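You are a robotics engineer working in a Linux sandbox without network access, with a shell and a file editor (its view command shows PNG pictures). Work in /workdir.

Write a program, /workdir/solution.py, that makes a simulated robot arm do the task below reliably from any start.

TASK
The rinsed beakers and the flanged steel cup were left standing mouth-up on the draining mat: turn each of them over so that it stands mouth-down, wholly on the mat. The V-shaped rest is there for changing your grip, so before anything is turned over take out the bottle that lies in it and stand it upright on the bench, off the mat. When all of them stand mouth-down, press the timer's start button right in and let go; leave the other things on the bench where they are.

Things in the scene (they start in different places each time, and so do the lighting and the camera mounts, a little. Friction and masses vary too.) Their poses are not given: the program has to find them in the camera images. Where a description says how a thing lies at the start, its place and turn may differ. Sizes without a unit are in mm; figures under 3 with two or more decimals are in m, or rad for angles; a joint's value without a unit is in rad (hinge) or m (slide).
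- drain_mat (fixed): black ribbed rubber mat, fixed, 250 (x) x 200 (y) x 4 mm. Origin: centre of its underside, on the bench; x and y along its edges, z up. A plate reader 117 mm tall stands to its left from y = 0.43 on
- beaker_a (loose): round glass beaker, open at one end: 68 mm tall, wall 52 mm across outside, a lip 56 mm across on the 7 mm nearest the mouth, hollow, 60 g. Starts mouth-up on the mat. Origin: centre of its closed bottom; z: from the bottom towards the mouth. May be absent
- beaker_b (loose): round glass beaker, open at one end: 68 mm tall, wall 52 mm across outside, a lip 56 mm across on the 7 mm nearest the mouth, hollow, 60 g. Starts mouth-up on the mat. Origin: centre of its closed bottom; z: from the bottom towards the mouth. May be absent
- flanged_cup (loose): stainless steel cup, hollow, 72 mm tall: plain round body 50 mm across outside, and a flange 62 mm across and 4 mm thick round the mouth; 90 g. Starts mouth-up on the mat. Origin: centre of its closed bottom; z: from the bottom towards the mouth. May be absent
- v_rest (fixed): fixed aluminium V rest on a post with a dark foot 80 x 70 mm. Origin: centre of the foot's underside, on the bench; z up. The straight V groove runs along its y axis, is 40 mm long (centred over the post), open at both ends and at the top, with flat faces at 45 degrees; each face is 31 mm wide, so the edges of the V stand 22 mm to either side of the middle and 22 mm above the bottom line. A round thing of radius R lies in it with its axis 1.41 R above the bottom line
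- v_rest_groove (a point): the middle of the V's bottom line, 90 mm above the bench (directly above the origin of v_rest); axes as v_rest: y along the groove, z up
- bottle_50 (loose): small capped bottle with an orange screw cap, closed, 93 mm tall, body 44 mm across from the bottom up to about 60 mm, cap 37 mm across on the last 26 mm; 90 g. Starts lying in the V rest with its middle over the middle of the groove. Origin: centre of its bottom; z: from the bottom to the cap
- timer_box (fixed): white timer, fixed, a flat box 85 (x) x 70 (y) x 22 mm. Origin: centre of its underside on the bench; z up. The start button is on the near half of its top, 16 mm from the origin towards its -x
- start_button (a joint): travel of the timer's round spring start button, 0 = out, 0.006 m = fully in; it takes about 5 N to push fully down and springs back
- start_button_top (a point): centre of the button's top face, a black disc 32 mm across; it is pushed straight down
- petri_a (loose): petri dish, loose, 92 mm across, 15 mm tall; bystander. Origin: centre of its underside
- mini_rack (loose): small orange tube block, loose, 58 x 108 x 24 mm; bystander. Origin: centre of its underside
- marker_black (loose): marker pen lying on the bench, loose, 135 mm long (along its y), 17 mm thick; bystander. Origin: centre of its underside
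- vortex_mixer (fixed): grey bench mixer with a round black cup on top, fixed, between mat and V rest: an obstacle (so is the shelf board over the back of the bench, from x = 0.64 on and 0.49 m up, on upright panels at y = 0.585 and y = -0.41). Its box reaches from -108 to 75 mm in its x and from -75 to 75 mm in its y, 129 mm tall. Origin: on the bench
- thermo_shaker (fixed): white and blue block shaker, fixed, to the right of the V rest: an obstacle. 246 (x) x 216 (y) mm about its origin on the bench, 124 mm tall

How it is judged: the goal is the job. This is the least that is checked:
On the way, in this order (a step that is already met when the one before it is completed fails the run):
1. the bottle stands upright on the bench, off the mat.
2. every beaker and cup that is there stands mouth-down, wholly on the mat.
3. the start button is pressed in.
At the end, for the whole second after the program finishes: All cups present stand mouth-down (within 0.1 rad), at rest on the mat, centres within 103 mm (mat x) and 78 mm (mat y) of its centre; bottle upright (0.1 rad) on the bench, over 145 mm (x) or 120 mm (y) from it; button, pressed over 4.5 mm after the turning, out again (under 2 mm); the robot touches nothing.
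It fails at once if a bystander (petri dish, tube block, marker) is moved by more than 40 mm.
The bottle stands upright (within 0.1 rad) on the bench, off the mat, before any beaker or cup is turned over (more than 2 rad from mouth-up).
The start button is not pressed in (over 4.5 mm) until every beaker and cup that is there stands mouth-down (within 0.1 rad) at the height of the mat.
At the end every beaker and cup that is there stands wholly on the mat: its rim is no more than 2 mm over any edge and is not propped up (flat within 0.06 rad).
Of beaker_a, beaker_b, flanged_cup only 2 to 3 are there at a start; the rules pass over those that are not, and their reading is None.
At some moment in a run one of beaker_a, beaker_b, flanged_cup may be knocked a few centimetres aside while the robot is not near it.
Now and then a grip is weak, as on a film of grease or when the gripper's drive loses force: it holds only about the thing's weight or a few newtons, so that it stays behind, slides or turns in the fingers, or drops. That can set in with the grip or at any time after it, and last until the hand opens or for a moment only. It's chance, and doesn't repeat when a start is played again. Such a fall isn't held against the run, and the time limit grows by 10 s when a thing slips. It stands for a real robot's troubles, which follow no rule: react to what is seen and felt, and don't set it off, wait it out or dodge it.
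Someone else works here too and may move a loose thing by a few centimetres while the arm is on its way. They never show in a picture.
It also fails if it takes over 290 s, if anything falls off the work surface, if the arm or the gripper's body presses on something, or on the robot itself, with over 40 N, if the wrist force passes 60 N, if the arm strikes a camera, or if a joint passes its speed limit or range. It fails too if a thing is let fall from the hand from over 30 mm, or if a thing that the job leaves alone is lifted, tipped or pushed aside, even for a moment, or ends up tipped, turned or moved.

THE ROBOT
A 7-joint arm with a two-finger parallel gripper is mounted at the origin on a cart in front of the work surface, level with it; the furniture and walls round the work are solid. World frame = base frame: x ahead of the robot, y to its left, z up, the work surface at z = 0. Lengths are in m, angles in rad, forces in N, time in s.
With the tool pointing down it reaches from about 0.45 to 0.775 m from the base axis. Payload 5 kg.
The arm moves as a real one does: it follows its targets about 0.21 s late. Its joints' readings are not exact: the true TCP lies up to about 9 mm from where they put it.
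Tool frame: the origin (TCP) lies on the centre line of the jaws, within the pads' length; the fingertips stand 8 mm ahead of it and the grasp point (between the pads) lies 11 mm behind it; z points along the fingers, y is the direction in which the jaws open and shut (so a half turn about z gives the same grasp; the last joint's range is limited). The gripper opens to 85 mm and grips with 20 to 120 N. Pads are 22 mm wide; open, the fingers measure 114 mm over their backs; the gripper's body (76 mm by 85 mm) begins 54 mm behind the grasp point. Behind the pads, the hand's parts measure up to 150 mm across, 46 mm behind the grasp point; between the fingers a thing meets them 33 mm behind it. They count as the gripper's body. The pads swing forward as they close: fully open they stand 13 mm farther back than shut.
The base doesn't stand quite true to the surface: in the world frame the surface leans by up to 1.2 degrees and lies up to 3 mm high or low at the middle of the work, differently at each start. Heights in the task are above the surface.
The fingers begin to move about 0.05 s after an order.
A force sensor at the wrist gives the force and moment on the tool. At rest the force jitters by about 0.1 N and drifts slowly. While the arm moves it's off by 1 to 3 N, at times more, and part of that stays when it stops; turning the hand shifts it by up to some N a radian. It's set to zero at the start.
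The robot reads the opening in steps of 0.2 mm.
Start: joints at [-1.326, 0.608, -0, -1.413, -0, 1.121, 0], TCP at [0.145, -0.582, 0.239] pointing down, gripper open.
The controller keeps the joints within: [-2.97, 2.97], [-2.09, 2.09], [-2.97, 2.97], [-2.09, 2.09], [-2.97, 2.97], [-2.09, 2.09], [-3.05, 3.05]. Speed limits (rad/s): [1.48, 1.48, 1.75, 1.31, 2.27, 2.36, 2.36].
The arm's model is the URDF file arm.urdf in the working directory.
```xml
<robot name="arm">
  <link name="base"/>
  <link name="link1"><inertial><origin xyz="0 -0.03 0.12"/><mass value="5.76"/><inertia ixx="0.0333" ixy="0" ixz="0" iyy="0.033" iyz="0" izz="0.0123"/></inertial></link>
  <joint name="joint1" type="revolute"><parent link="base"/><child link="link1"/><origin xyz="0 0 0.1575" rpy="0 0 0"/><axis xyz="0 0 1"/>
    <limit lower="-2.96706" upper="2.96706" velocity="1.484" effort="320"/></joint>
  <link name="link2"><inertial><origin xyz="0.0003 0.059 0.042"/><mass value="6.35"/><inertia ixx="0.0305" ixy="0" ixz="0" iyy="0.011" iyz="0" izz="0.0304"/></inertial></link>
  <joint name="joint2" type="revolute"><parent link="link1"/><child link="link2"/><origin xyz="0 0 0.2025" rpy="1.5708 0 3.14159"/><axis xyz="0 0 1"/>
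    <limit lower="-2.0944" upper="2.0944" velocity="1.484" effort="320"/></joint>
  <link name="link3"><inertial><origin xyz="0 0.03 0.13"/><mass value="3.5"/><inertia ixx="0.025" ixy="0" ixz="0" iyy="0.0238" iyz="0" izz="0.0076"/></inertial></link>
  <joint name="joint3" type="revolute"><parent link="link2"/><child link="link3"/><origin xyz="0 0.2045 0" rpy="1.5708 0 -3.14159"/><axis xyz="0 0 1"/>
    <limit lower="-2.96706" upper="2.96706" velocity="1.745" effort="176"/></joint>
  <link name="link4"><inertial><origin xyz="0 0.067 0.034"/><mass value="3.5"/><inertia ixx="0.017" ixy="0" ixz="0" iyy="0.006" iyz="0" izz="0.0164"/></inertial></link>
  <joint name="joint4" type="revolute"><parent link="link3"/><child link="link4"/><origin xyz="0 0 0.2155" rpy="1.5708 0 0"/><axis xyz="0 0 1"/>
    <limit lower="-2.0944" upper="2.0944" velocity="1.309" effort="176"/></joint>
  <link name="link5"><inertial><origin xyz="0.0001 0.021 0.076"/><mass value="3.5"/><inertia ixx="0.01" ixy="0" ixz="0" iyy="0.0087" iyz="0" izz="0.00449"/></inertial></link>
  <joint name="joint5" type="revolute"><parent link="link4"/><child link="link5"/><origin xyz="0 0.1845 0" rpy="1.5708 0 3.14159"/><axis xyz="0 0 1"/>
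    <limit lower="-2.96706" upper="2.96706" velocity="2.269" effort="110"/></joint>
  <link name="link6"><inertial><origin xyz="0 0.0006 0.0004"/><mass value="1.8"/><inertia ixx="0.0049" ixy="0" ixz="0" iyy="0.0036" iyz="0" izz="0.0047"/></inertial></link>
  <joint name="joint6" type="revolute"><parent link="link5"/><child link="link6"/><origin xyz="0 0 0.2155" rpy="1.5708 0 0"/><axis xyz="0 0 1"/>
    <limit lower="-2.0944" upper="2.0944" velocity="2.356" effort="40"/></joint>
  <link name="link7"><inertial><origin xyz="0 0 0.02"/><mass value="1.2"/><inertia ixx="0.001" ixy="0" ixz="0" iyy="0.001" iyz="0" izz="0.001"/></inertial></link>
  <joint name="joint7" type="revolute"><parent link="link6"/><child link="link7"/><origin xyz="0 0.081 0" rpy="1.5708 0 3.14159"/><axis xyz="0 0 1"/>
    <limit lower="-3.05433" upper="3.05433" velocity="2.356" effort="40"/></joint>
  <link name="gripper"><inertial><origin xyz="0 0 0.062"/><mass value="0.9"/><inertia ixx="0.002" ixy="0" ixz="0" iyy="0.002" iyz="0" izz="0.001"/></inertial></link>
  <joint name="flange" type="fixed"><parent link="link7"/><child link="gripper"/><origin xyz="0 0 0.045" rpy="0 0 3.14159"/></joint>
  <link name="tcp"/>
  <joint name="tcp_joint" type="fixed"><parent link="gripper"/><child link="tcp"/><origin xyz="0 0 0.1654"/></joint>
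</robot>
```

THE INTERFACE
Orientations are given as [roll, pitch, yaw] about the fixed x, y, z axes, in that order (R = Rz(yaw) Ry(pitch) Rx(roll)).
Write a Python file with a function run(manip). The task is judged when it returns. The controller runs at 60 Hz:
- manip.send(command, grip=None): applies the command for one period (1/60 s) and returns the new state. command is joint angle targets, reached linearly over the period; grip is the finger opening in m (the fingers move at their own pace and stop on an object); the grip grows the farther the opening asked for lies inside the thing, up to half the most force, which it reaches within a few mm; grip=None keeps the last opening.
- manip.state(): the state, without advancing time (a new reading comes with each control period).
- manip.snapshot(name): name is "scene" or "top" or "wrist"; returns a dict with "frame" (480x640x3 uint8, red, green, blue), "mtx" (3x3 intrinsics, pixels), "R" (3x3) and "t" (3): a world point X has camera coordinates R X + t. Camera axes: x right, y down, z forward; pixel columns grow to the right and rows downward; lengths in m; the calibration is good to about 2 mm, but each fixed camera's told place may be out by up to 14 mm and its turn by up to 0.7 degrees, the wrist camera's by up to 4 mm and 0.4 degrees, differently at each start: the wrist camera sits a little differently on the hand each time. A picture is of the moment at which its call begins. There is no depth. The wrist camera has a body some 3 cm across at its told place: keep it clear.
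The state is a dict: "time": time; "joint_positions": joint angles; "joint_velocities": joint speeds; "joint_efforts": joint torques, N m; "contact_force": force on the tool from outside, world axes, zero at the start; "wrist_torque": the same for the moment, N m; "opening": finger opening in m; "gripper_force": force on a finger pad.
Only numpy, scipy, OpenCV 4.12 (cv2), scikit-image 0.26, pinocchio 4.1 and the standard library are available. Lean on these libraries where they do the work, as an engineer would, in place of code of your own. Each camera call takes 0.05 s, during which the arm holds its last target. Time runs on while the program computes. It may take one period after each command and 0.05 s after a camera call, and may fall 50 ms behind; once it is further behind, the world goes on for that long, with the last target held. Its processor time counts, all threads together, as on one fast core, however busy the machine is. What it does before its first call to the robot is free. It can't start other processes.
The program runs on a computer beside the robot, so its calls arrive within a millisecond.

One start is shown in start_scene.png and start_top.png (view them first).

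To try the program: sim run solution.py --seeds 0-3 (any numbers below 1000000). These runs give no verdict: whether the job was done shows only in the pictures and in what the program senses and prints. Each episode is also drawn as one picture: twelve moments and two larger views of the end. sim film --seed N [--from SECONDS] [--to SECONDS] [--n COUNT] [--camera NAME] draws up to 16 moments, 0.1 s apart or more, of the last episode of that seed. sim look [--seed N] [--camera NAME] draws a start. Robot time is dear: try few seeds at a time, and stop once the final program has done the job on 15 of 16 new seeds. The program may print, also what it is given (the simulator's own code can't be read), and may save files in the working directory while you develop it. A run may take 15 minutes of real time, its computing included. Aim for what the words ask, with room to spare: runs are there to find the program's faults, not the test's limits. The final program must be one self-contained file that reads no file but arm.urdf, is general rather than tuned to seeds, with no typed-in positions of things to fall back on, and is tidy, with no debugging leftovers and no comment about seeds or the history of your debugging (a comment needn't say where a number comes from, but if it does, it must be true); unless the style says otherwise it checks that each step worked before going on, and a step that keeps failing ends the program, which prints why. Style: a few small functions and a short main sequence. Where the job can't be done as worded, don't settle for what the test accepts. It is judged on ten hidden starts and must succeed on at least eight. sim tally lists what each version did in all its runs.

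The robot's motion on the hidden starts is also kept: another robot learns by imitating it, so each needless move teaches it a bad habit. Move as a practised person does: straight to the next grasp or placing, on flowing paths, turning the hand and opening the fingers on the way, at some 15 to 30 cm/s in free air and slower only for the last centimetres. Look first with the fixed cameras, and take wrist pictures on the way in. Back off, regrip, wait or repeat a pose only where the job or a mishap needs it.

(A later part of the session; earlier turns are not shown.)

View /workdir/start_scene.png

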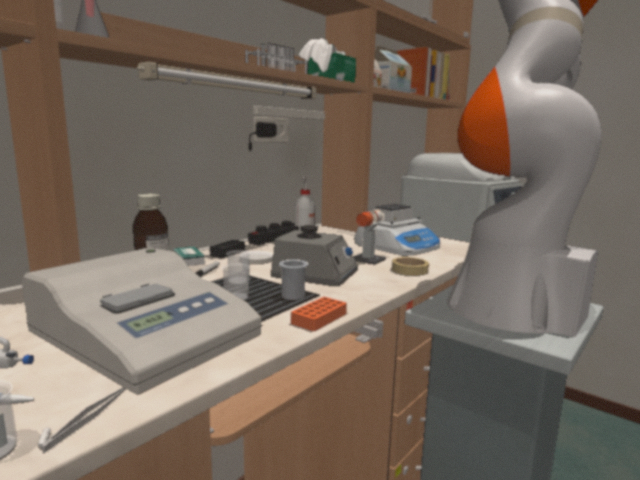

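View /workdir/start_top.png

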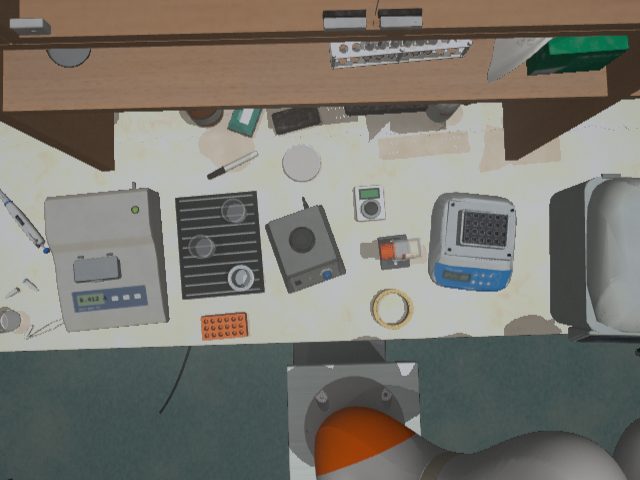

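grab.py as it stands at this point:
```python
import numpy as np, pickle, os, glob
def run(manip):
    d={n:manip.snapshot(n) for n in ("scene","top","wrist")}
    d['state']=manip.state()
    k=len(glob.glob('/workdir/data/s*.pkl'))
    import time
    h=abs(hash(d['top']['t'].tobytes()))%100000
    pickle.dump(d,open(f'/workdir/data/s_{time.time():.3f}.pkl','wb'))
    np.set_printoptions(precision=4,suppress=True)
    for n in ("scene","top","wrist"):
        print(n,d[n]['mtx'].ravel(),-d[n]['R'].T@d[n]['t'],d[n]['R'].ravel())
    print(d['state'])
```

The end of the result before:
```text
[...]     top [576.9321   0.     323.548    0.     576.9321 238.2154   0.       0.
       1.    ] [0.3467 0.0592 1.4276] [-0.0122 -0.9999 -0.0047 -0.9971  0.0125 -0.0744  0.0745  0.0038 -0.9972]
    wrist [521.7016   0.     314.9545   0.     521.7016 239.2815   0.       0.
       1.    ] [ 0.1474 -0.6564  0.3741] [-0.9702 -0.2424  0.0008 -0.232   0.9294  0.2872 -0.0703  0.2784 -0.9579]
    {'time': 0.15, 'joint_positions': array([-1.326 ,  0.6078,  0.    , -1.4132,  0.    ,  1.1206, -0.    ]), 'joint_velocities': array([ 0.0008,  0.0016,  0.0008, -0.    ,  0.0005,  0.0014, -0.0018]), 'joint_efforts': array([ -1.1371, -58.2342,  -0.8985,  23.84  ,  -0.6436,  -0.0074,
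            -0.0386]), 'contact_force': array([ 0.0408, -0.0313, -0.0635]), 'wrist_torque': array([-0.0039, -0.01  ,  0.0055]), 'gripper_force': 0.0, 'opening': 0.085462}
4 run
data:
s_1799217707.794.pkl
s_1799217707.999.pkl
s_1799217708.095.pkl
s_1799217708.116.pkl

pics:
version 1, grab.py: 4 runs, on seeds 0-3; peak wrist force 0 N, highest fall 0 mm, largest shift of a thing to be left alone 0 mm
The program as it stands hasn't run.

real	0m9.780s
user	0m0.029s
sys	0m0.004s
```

```bash
cd /workdir; for s in 4 5; do sim look --seed $s --camera top; done; sim look --seed 4 --camera wrist; sim look --seed 4; ls pics . ; cat > v.py <<'E'
import pickle,glob,cv2,numpy as np
ims=[]
for f in sorted(glob.glob('data/s_*.pkl')):
    d=pickle.load(open(f,'rb'))
    print(f,-d['top']['R'].T@d['top']['t'])
    ims.append(cv2.resize(d['top']['frame'][100:360,130:530,::-1],None,fx=2.4,fy=2.4,interpolation=cv2.INTER_CUBIC))
cv2.imwrite('o.png',np.vstack([np.hstack(ims[:2]),np.hstack(ims[2:4])]))
cv2.imwrite('o2.png',d['wrist']['frame'][:,:,::-1])
E
python v.py
```

View /workdir/o.png

View /workdir/o2.png

```text
picture: /workdir/pics/look_1.png
picture: /workdir/pics/look_2.png
picture: /workdir/pics/look_3.png
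picture: /workdir/pics/look_4.png
.:
arm.urdf
data
grab.py
pics
start_scene.png
start_top.png

pics:
look_1.png
look_2.png
look_3.png
look_4.png
data/s_1799217707.794.pkl [0.35575469 0.0473863  1.43759798]
data/s_1799217707.999.pkl [0.39073593 0.0802279  1.40203511]
data/s_1799217708.095.pkl [0.37813756 0.07061814 1.41453312]
data/s_1799217708.116.pkl [0.34674628 0.05918176 1.42760981]
```

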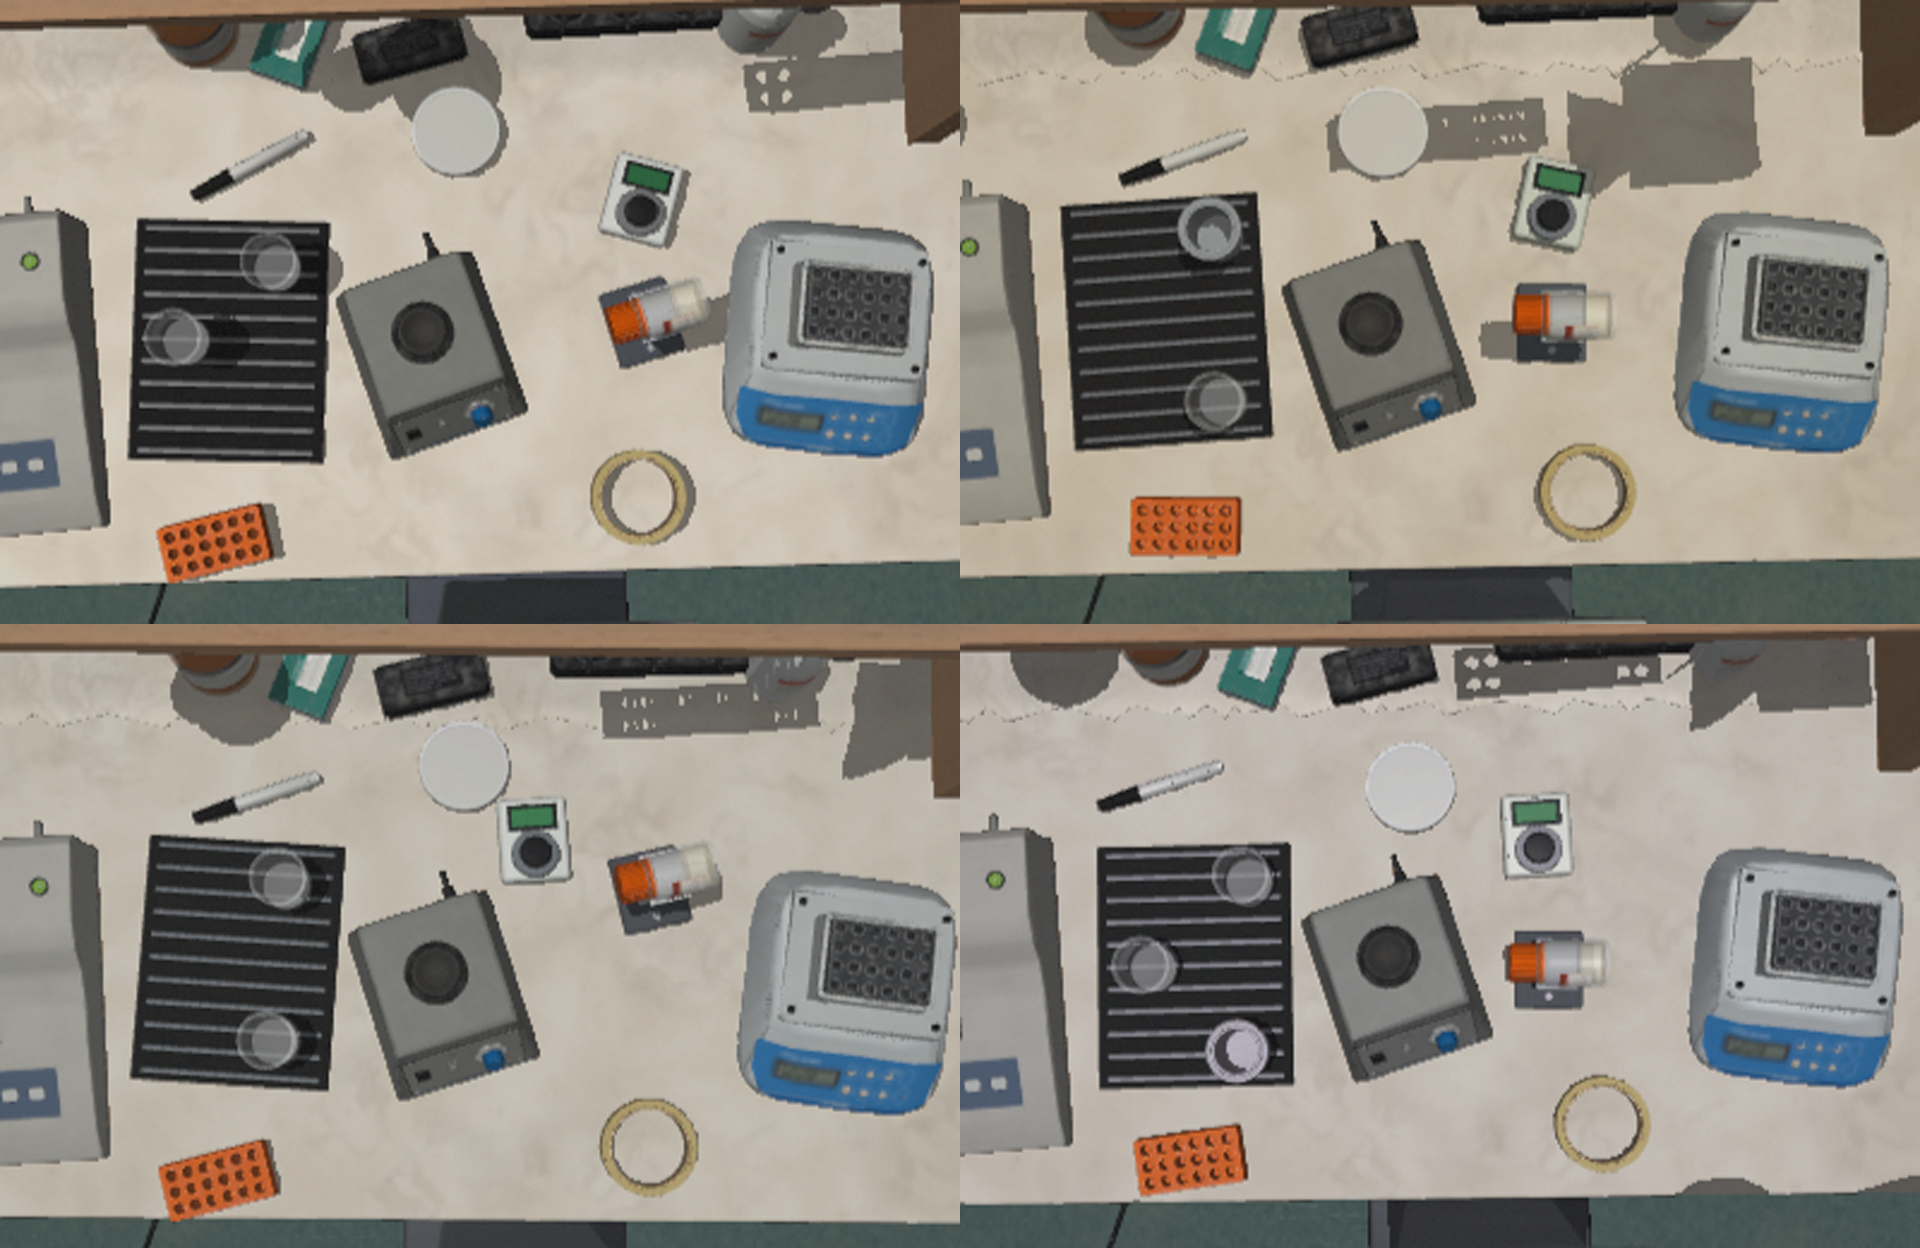

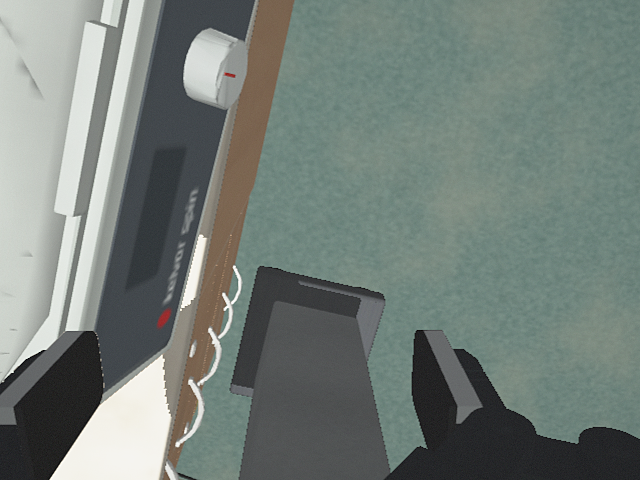

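```bash
cd /workdir; sim run grab.py --seeds 4-19 >/dev/null; cat > common.py <<'E'
import pickle,glob,cv2,numpy as np, pinocchio as pin
np.set_printoptions(precision=4,suppress=True,linewidth=150)
def load(): return [pickle.load(open(f,'rb')) for f in sorted(glob.glob('data/s_*.pkl'))]
def ortho(s,z=0,x=(0.25,0.9),y=(-0.5,0.55),res=0.001):
    xs=np.arange(x[1],x[0],-res); ys=np.arange(y[1],y[0],-res)
    X,Y=np.meshgrid(xs,ys,indexing='ij')
    P=np.stack([X,Y,np.full_like(X,z)],-1)@s['R'].T+s['t']
    uv=P@s['mtx'].T; uv=(uv[...,:2]/uv[...,2:]).astype(np.float32)
    return cv2.remap(s['frame'],uv[...,0],uv[...,1],cv2.INTER_CUBIC)
M=pin.buildModelFromUrdf('arm.urdf'); D=M.createData(); TCP=M.getFrameId('tcp')
def fk(q):
    pin.framesForwardKinematics(M,D,np.array(q,float)); return D.oMf[TCP].homogeneous.copy()
E
cat > v.py <<'E'
from common import *
S=load()
d=S[0]; T=fk(d['state']['joint_positions']); w=d['wrist']
C=np.eye(4);C[:3,:3]=w['R'].T;C[:3,3]=-w['R'].T@w['t']
print(T);print(np.linalg.inv(T)@C)
ims=[]
for d in S:
    o=ortho(d['top'],res=0.002)[:,:,::-1].copy()
    for x in np.arange(0.3,0.9,0.1): r=int((0.9-x)/0.002); o[r,::4]=(0,0,255)
    for y in np.arange(-0.4,0.55,0.1): c=int((0.55-y)/0.002); o[::4,c]=(0,0,255) if abs(y)>.01 else (255,0,0)
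    ims.append(o)
cv2.imwrite('o.png',np.vstack([np.hstack(ims[i:i+4]) for i in range(0,20,4)]))
o=ortho(S[0]['top'],res=0.0007)[:,:,::-1].copy()
for x in np.arange(0.3,0.9,0.1): r=int((0.9-x)/0.0007); o[r,::4]=(0,0,255); cv2.putText(o,f'{x:.1f}',(0,r),0,0.6,(0,0,255),2)
for y in np.arange(-0.4,0.55,0.1): c=int((0.55-y)/0.0007); o[::4,c]=(0,0,255); cv2.putText(o,f'{y:.1f}',(c,20),0,0.6,(0,0,255),2)
cv2.imwrite('o2.png',o)
E
python v.py
```

View /workdir/o.png

View /workdir/o2.png

```text
[[ 0.2424 -0.9702 -0.      0.1454]
 [-0.9702 -0.2424  0.     -0.5821]
 [-0.      0.     -1.      0.2393]
 [ 0.      0.      0.      1.    ]]
[[-0.0001 -0.9579 -0.2872  0.0726]
 [ 1.     -0.0003  0.0007  0.0161]
 [-0.0008 -0.2872  0.9579 -0.1348]
 [ 0.      0.      0.      1.    ]]
```

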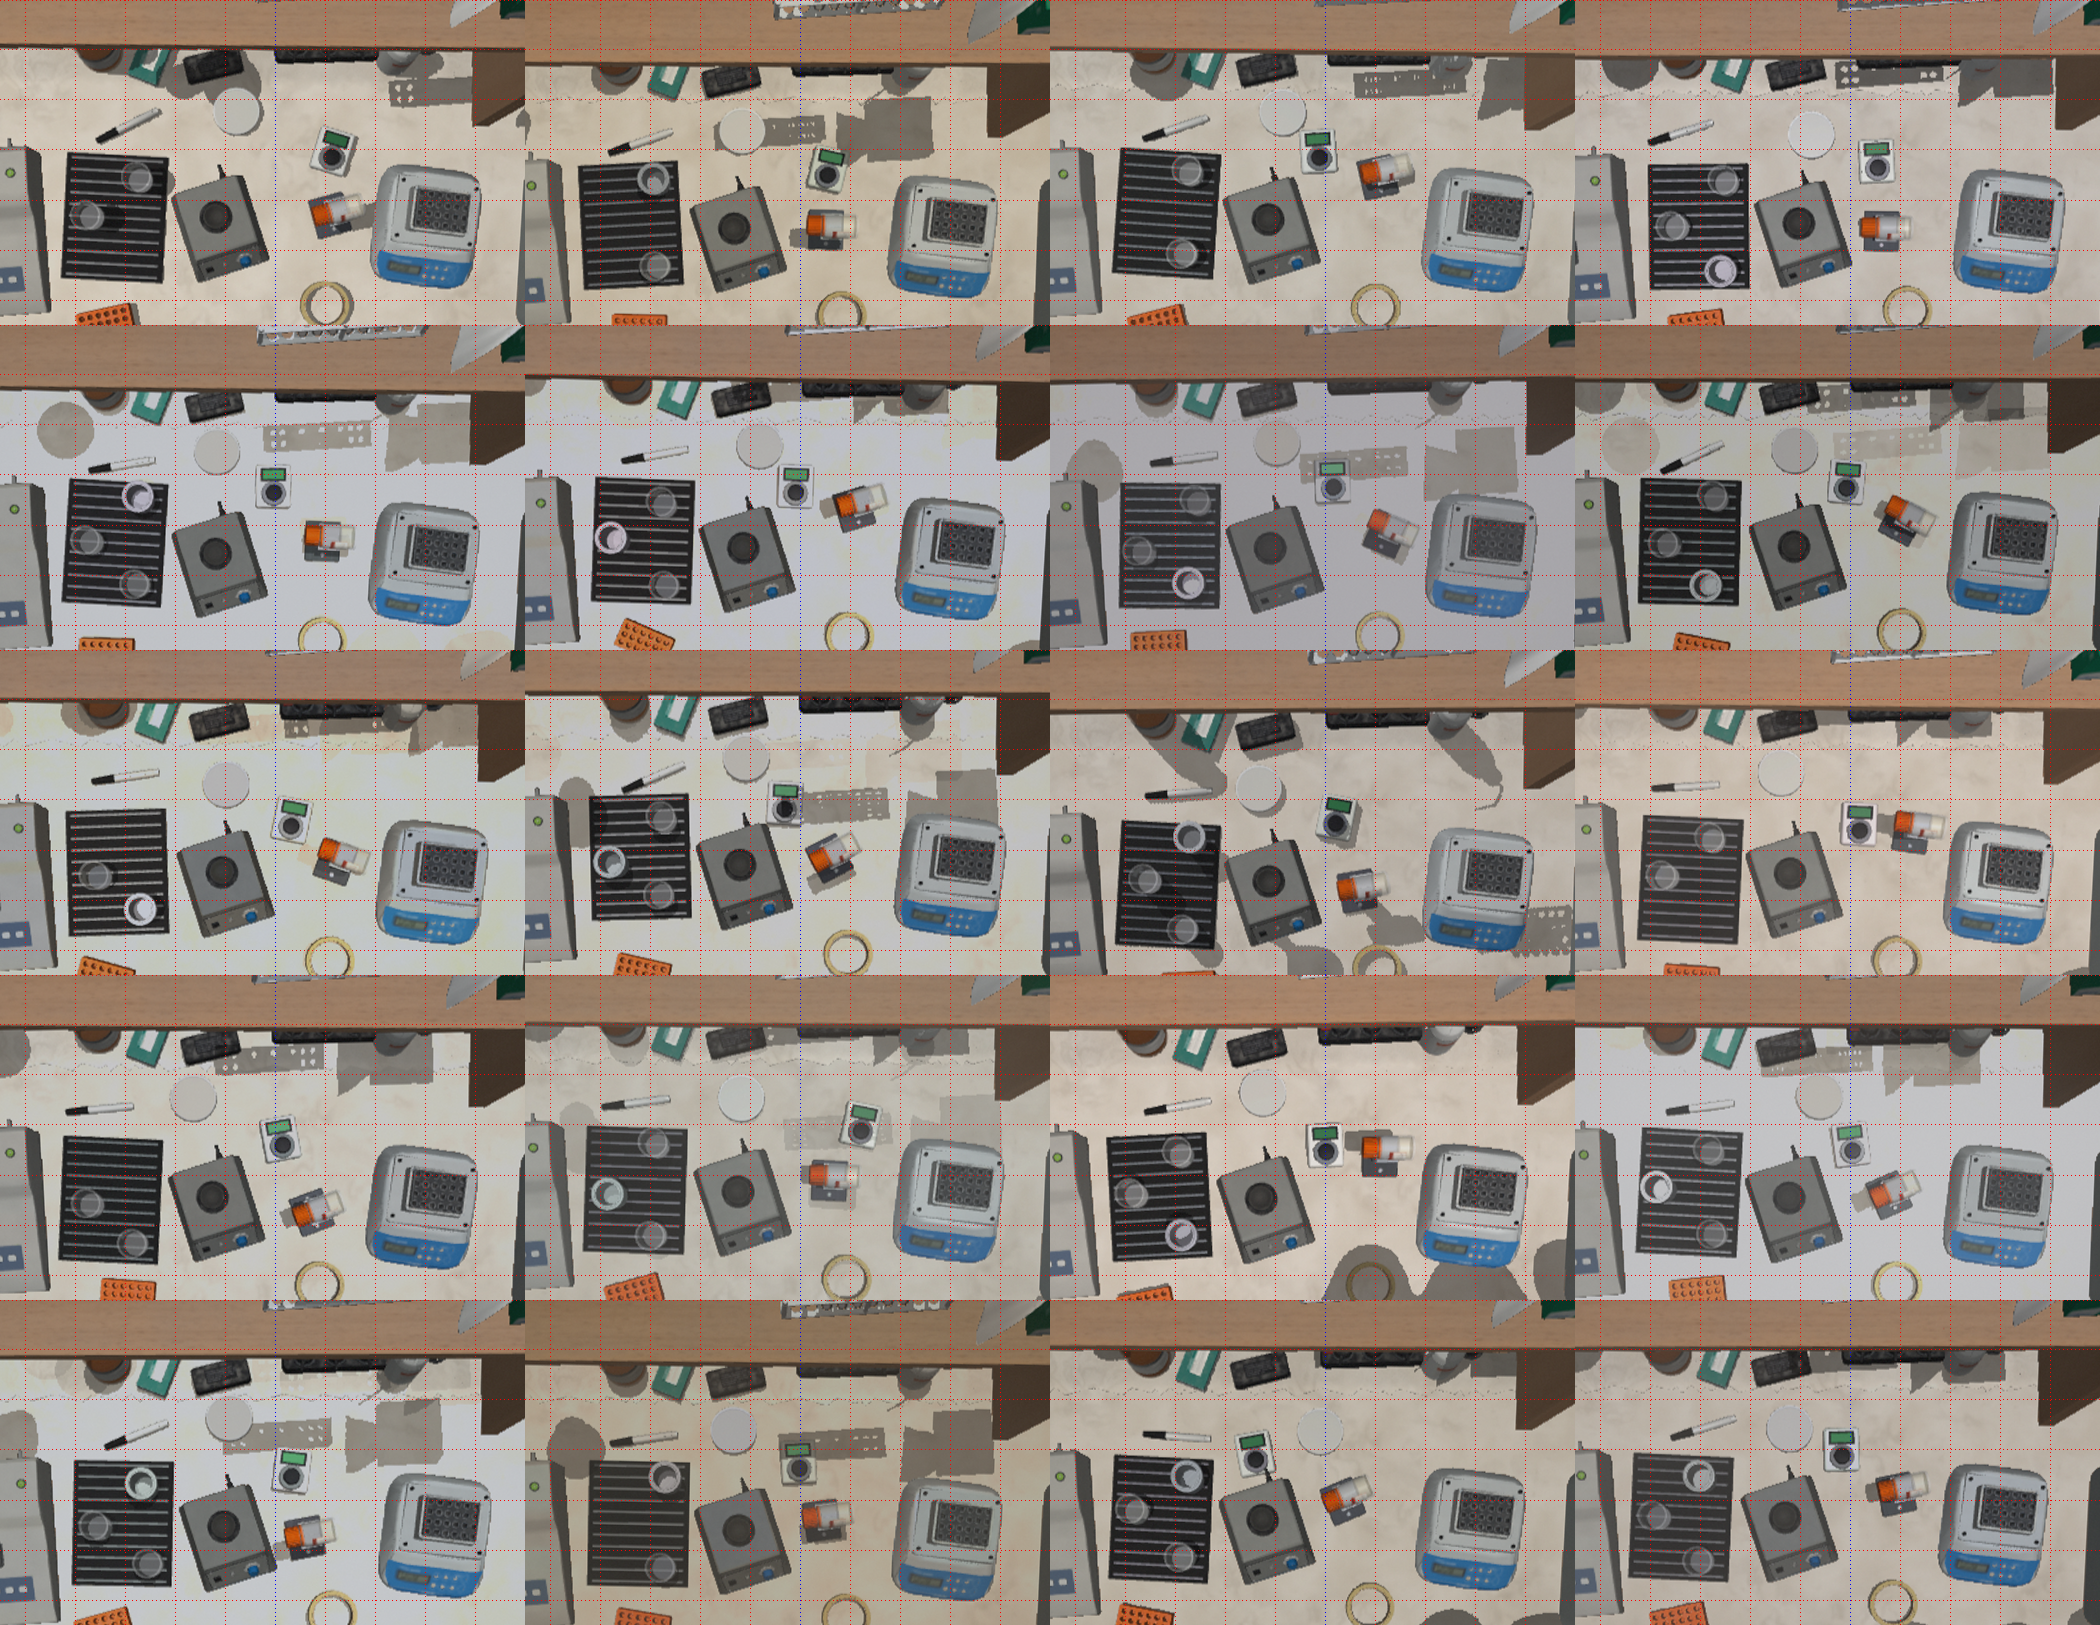

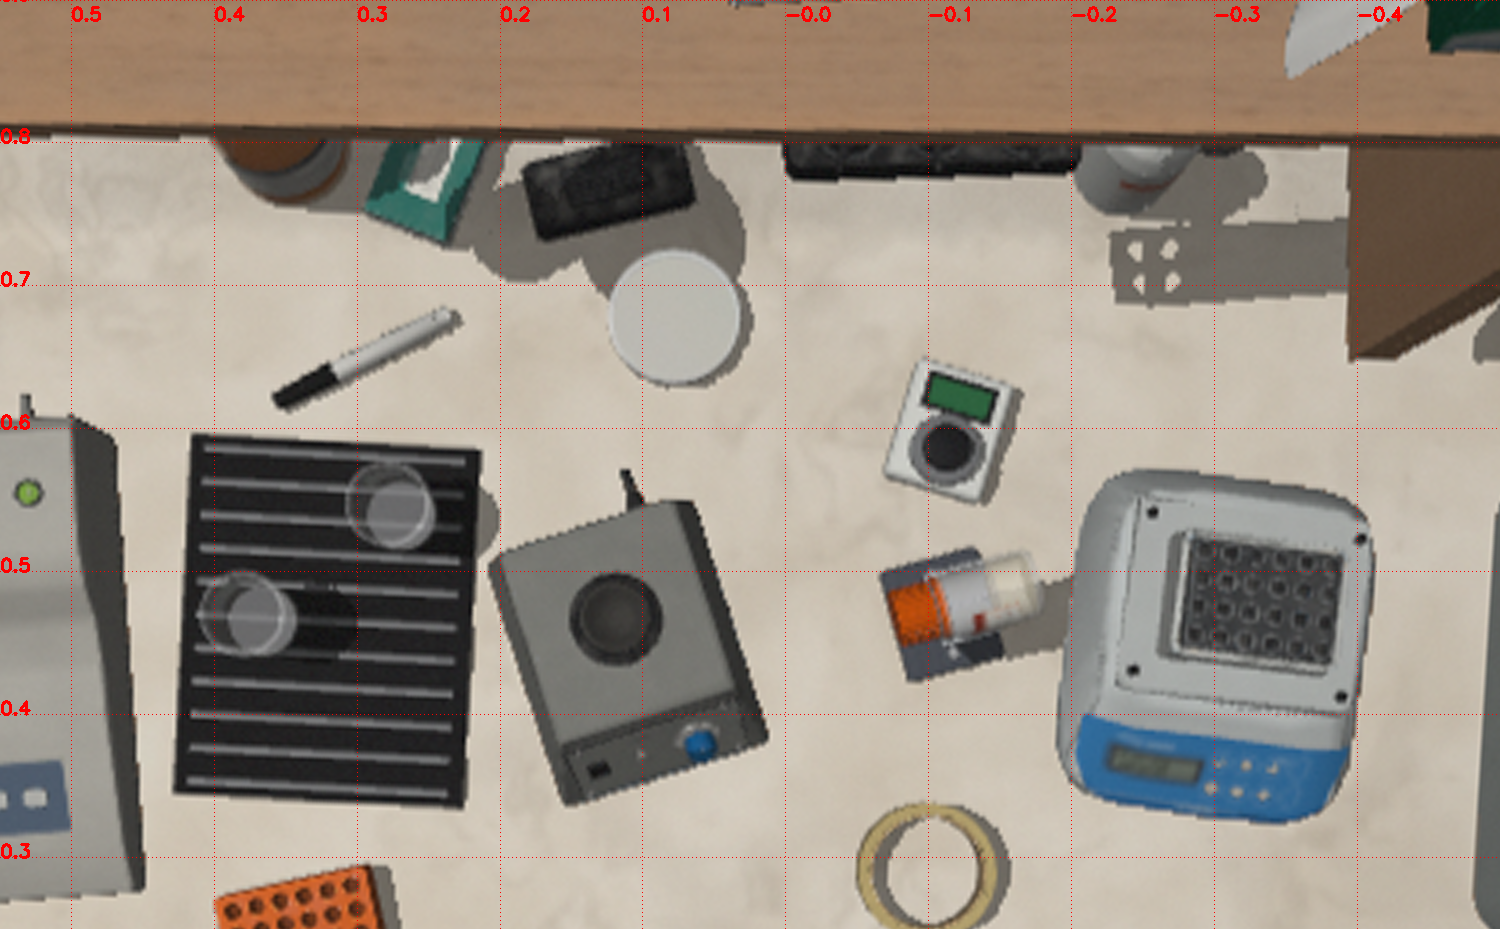

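```bash
cd /workdir; cat > survey.py <<'E'
import numpy as np, pickle, cv2, pinocchio as pin, time
from scipy.spatial.transform import Rotation as Rot
np.set_printoptions(precision=4,suppress=True,linewidth=150)
M=pin.buildModelFromUrdf('arm.urdf'); D=M.createData(); TCP=M.getFrameId('tcp')
def fk(q):
    pin.framesForwardKinematics(M,D,np.array(q,float)); return D.oMf[TCP].homogeneous.copy()
def ik(p,R):
    w=p-0.2914*R[:,2]-[0,0,0.36]; L=np.linalg.norm(w)
    q4=-np.arccos((L*L-.42**2-.4**2)/(2*.42*.4))
    q2=np.arccos(w[2]/L)-np.arctan2(-.4*np.sin(q4),.42+.4*np.cos(q4))
    q=np.array([np.arctan2(w[1],w[0]),q2,0,q4,0,0,0])
    F=Rot.from_euler('ZY',[q[0],q2-q4]).as_matrix()
    q[4:]=Rot.from_matrix(F.T@R@np.diag([-1,-1,1])).as_euler('ZYZ')
    return q
def ori(az,tilt,up):
    z=-np.array([np.cos(az)*np.sin(tilt),np.sin(az)*np.sin(tilt),np.cos(tilt)])
    x=np.array([np.cos(az)*np.cos(tilt),np.sin(az)*np.cos(tilt),-np.sin(tilt)])*(-1 if up else 1)
    return np.c_[x,np.cross(z,x),z]
def back(s,uv,z):
    c=-s['R'].T@s['t']; d=s['R'].T@np.linalg.solve(s['mtx'],[*uv,1]); return c+d*(z-c[2])/d[2]
def run(m):
    log=[];shots=[]
    top=m.snapshot('top'); shots.append(('top',top,m.state()))
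    shots.append(('wrist',m.snapshot('wrist'),m.state()))
    hsv=cv2.cvtColor(top['frame'],cv2.COLOR_RGB2HSV)
    mask=((hsv[...,0]<16)&(hsv[...,1]>150)&(hsv[...,2]>90)).astype(np.uint8)
    n,l,st,ce=cv2.connectedComponentsWithStats(mask)
    cap=[back(top,c,.125) for c,s in zip(ce[1:],st[1:]) if s[4]>80]
    cap=[c for c in cap if .38<c[0]<.6 and -.2<c[1]<.05][0]; print(cap)
    cur=[np.array(m.state()['joint_positions'])]
    print(ik(fk(cur[0])[:3,3],fk(cur[0])[:3,:3]))
    def go(p,R,T,grip=None,shoot=True):
        q=ik(np.array(p),R); print(q); q0=cur[0]
        assert abs(q[3])<2.08 and abs(q[6])<3.04
        T=max(T,1.9*np.max(abs(q-q0)/[1.48,1.48,1.75,1.31,2.27,2.36,2.36])/.8)
        for s in np.linspace(0,1,int(T*60)):
            c=q0+(q-q0)*(10*s**3-15*s**4+6*s**5); log.append((c,m.send(c,grip)))
        cur[0]=q
        if shoot:
            shots.append(('wrist',m.snapshot('wrist'),m.state()))
            for i in range(30): log.append((q,m.send(q,grip)))
            for n in ('wrist','top','scene'): shots.append((n,m.snapshot(n),m.state()))
    d=np.radians
    go([.17,-.42,.33],ori(d(-70),0,0),1,shoot=False)
    V=cap+[0,-.033,0]
    go(V+[0,0,.15],ori(d(10),0,0),2)
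    R=ori(d(80),d(40),0); go(cap-.12*R[:,2]+[0,0,.02],R,2)
    go(cap-.06*R[:,2]+[0,0,.01],R,1,grip=.052)
    go(V+[0,0,.15],ori(d(10),0,0),2,grip=0.0)
    R=ori(d(-90),d(40),0); go(V-.1*R[:,2]+[0,0,.01],R,2,grip=.085)
    go(V+[0,0.1,.15],ori(d(10),0,0),2,shoot=False)
    R=ori(d(160),d(45),1); go([.40,.30,.22],R,2)
    R=ori(d(160),d(50),1); go(np.array([.465,.37,.04])-.11*R[:,2]+[0,0,.02],R,2)
    R=ori(d(150),d(50),1); go(np.array([.39,.28,.04])-.09*R[:,2]+[0,0,.02],R,2)
    pickle.dump((log,shots),open(f'/workdir/data/survey_{int(1e4*cap[0])}.pkl','wb'))
E
sim run survey.py --seeds 3-5; ls data | grep surv
```

```text
seed 3: ran (25.35 s)
  peaks (forces smoothed over 0.04 s; joint_speed as a share of its limit): {'wrist_N': 1.88, 'joint_speed': 0.77}
  printed:
    [ 0.4377 -0.0302  0.125 ]
    [-1.326   0.6078  0.     -1.4132  0.      1.1206 -0.    ]
    [-1.1862  0.1976  0.     -1.7587  0.      1.1853  0.0355]
    [-0.1435  0.2334  0.     -1.8674  0.      1.0408 -0.318 ]
    [ 0.4442  0.5691  0.     -1.6886 -0.5635  1.372  -0.6978]
    [ 0.3831  0.6248  0.     -1.7808 -0.6185  1.2245 -0.6505]
    [-0.1435  0.2334  0.     -1.8674  0.      1.0408 -0.318 ]
    [-0.6235  0.6152  0.     -1.6904  0.5667  1.3335  0.6684]
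    [ 0.0838  0.2269  0.     -1.8757  0.      1.039  -0.0907]
    [ 1.0626  0.4356  0.     -2.0409 -1.1081  0.895   2.2452]
    [ 1.216   0.782   0.     -1.8046 -1.1586  0.99    2.4598]
    [ 1.2598  0.7408  0.     -1.978  -1.0687  1.0241  2.6529]
seed 4: ran (25.42 s)
  peaks (forces smoothed over 0.04 s; joint_speed as a share of its limit): {'wrist_N': 1.88, 'joint_speed': 0.78}
  printed:
    [ 0.4719 -0.0606  0.125 ]
    [-1.326   0.6078  0.     -1.4132 -0.      1.1206  0.    ]
    [-1.1862  0.1976  0.     -1.7587  0.      1.1853  0.0355]
    [-0.1957  0.3162  0.     -1.7574 -0.      1.0679 -0.3703]
    [ 0.3683  0.6054  0.     -1.6252 -0.5975  1.3621 -0.7636]
    [ 0.3067  0.6611  0.     -1.7111 -0.6518  1.2204 -0.7163]
    [-0.1957  0.3162  0.     -1.7574 -0.      1.0679 -0.3703]
    [-0.6315  0.6981  0.     -1.538   0.5549  1.3956  0.7009]
    [ 0.0136  0.2968  0.     -1.7839  0.      1.0609 -0.1609]
    [ 1.0626  0.4356  0.     -2.0409 -1.1081  0.895   2.2452]
    [ 1.216   0.782   0.     -1.8046 -1.1586  0.99    2.4598]
    [ 1.2598  0.7408  0.     -1.978  -1.0687  1.0241  2.6529]
seed 5: stopped at 5.08 s: the arm or the gripper's body pressed on something with over 40 N (arm wrist2 on shelf_unit_c3) (5.08 s)
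  peaks (forces smoothed over 0.04 s; joint_speed as a share of its limit): {'wrist_N': 4.4, 'joint_speed': 0.6}
  printed:
    [ 0.5236 -0.0797  0.125 ]
    [-1.326   0.6077  0.     -1.4132 -0.      1.1206  0.    ]
    [-1.1862  0.1976  0.     -1.7587  0.      1.1853  0.0355]
    [-0.2119  0.4321  0.     -1.5915 -0.      1.118  -0.3865]
    [ 0.3073  0.6873  0.     -1.4794 -0.618   1.3864 -0.8421]
seed 3 drawn, picture: /workdir/pics/film_23_3.png
seed 4 drawn, picture: /workdir/pics/film_23_4.png
seed 5 drawn, picture: /workdir/pics/film_23_5.png
3 run
survey_4377.pkl
survey_4719.pkl
```

```bash
cd /workdir; cat > v.py <<'E'
from common import *
log,shots=pickle.load(open('data/survey_4377.pkl','rb'))
w=[s for n,s,_ in shots if n=='wrist']
ims=[s['frame'][:,:,::-1] for s in w[2::2]]+[w[0]['frame'][:,:,::-1]]
print(len(ims))
cv2.imwrite('o.png',np.vstack([np.hstack(ims[i:i+3]) for i in (0,3,6)]))
C=np.array([c for c,s in log]);Q=np.array([s['joint_positions'] for c,s in log]);t=np.array([s['time'] for c,s in log])
F=np.array([s['contact_force'] for c,s in log])
for i in range(170,215,2): print(round(t[i],3),C[i,0].round(4),Q[i,0].round(4),F[i])
from scipy.optimize import least_squares
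from scipy.signal import lfilter
tt=np.arange(t[0],t[-1],1/60); Ci=np.c_[[np.interp(tt,t,C[:,j]) for j in range(7)]].T
def mod(p):
    x=np.c_[[np.interp(tt-p[0],tt,Ci[:,j]) for j in range(7)]].T
    for tau in p[1:]:
        a=np.exp(-1/60/abs(tau)); x=lfilter([1-a],[1,-a],x-x[0],axis=0)+x[0]
    return (np.c_[[np.interp(t,tt,x[:,j]) for j in range(7)]].T-Q).ravel()
r=least_squares(mod,[.1,.05,.06]);print(r.x,np.abs(r.fun).max(),r.fun.std())
print([ (round(s['time'],2),round(s['opening'],4)) for c,s in log if 0.001<s['opening']<0.085][::4][:60])
E
python v.py
```

View /workdir/o.png

View /workdir/pics/film_23_3.png

```text
9
2.95 -0.1475 -0.1988 [-1.0024  0.6633 -0.8431]
2.983 -0.1454 -0.1883 [-0.5159  1.1562 -0.5524]
3.017 -0.1442 -0.1792 [-0.8447  0.5702 -0.3812]
3.05 -0.1436 -0.1715 [-0.9775  0.2594 -0.2964]
3.083 -0.1435 -0.1651 [-1.9655  0.8043 -0.7941]
3.167 -0.1435 -0.1543 [-0.8631  0.7744 -0.4341]
3.2 -0.1435 -0.1516 [-0.8041  0.2894 -0.3364]
3.233 -0.1435 -0.1496 [-0.7844 -0.1956 -0.2182]
3.267 -0.1435 -0.148 [-0.6221  0.1486 -0.131 ]
3.3 -0.1435 -0.1467 [-0.6288 -0.0409 -0.243 ]
3.333 -0.1435 -0.146 [-0.6561 -0.3273 -0.144 ]
3.367 -0.1435 -0.1453 [-0.9917 -0.214  -0.297 ]
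3.4 -0.1435 -0.1448 [-0.8632 -0.1539 -0.3149]
3.433 -0.1435 -0.1445 [-1.0333 -0.106  -0.041 ]
3.467 -0.1435 -0.1442 [-1.004  -0.0988 -0.2034]
3.5 -0.1435 -0.1439 [-0.9109 -0.1777 -0.1906]
3.533 -0.1435 -0.1439 [-0.8366 -0.2093 -0.1259]
3.567 -0.1435 -0.1437 [-0.8839 -0.2241  0.0641]
3.6 -0.1435 -0.1437 [-1.0296 -0.1562 -0.108 ]
3.633 -0.1435 -0.1436 [-0.6723 -0.2398 -0.2824]
3.817 -0.1435 -0.1435 [-0.7531 -0.2631  0.0059]
3.85 -0.1435 -0.1435 [-0.8956 -0.3062 -0.0997]
3.883 -0.1433 -0.1435 [-0.7634 -0.1686 -0.1945]
[0.0531 0.0578 0.109 ] 0.00042066496451032 6.784767862495417e-05
[(6.57, 0.0841), (6.63, 0.0754), (6.7, 0.0663), (6.77, 0.0566), (6.83, 0.0521), (6.9, 0.0521), (6.97, 0.0521), (7.03, 0.0521), (7.1, 0.0521), (7.17, 0.0521), (7.23, 0.0521), (7.3, 0.0521), (7.37, 0.0521), (7.43, 0.0521), (7.5, 0.0521), (7.62, 0.0521), (7.68, 0.0521), (7.75, 0.0521), (7.82, 0.0521), (7.88, 0.0521), (7.95, 0.0521), (8.02, 0.0521), (8.23, 0.0521), (8.3, 0.0462), (8.37, 0.0363), (8.43, 0.0263), (8.5, 0.0163), (8.57, 0.0062), (10.98, 0.0036), (11.05, 0.0133), (11.12, 0.0234), (11.18, 0.0332), (11.25, 0.0433), (11.32, 0.0531), (11.38, 0.063), (11.45, 0.0723), (11.52, 0.0811), (11.58, 0.0849), (11.65, 0.0849), (11.72, 0.0849), (11.78, 0.0849), (11.85, 0.0849), (11.92, 0.0849), (11.98, 0.0849), (12.05, 0.0849), (12.12, 0.0849), (12.18, 0.0849), (12.25, 0.0849), (12.32, 0.0849), (12.38, 0.0849), (12.45, 0.0849), (12.52, 0.0849), (12.58, 0.0849), (12.65, 0.0849), (12.72, 0.0849), (12.78, 0.0849), (12.85, 0.0849), (12.97, 0.0849), (13.03, 0.0849), (13.1, 0.0849)]
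```

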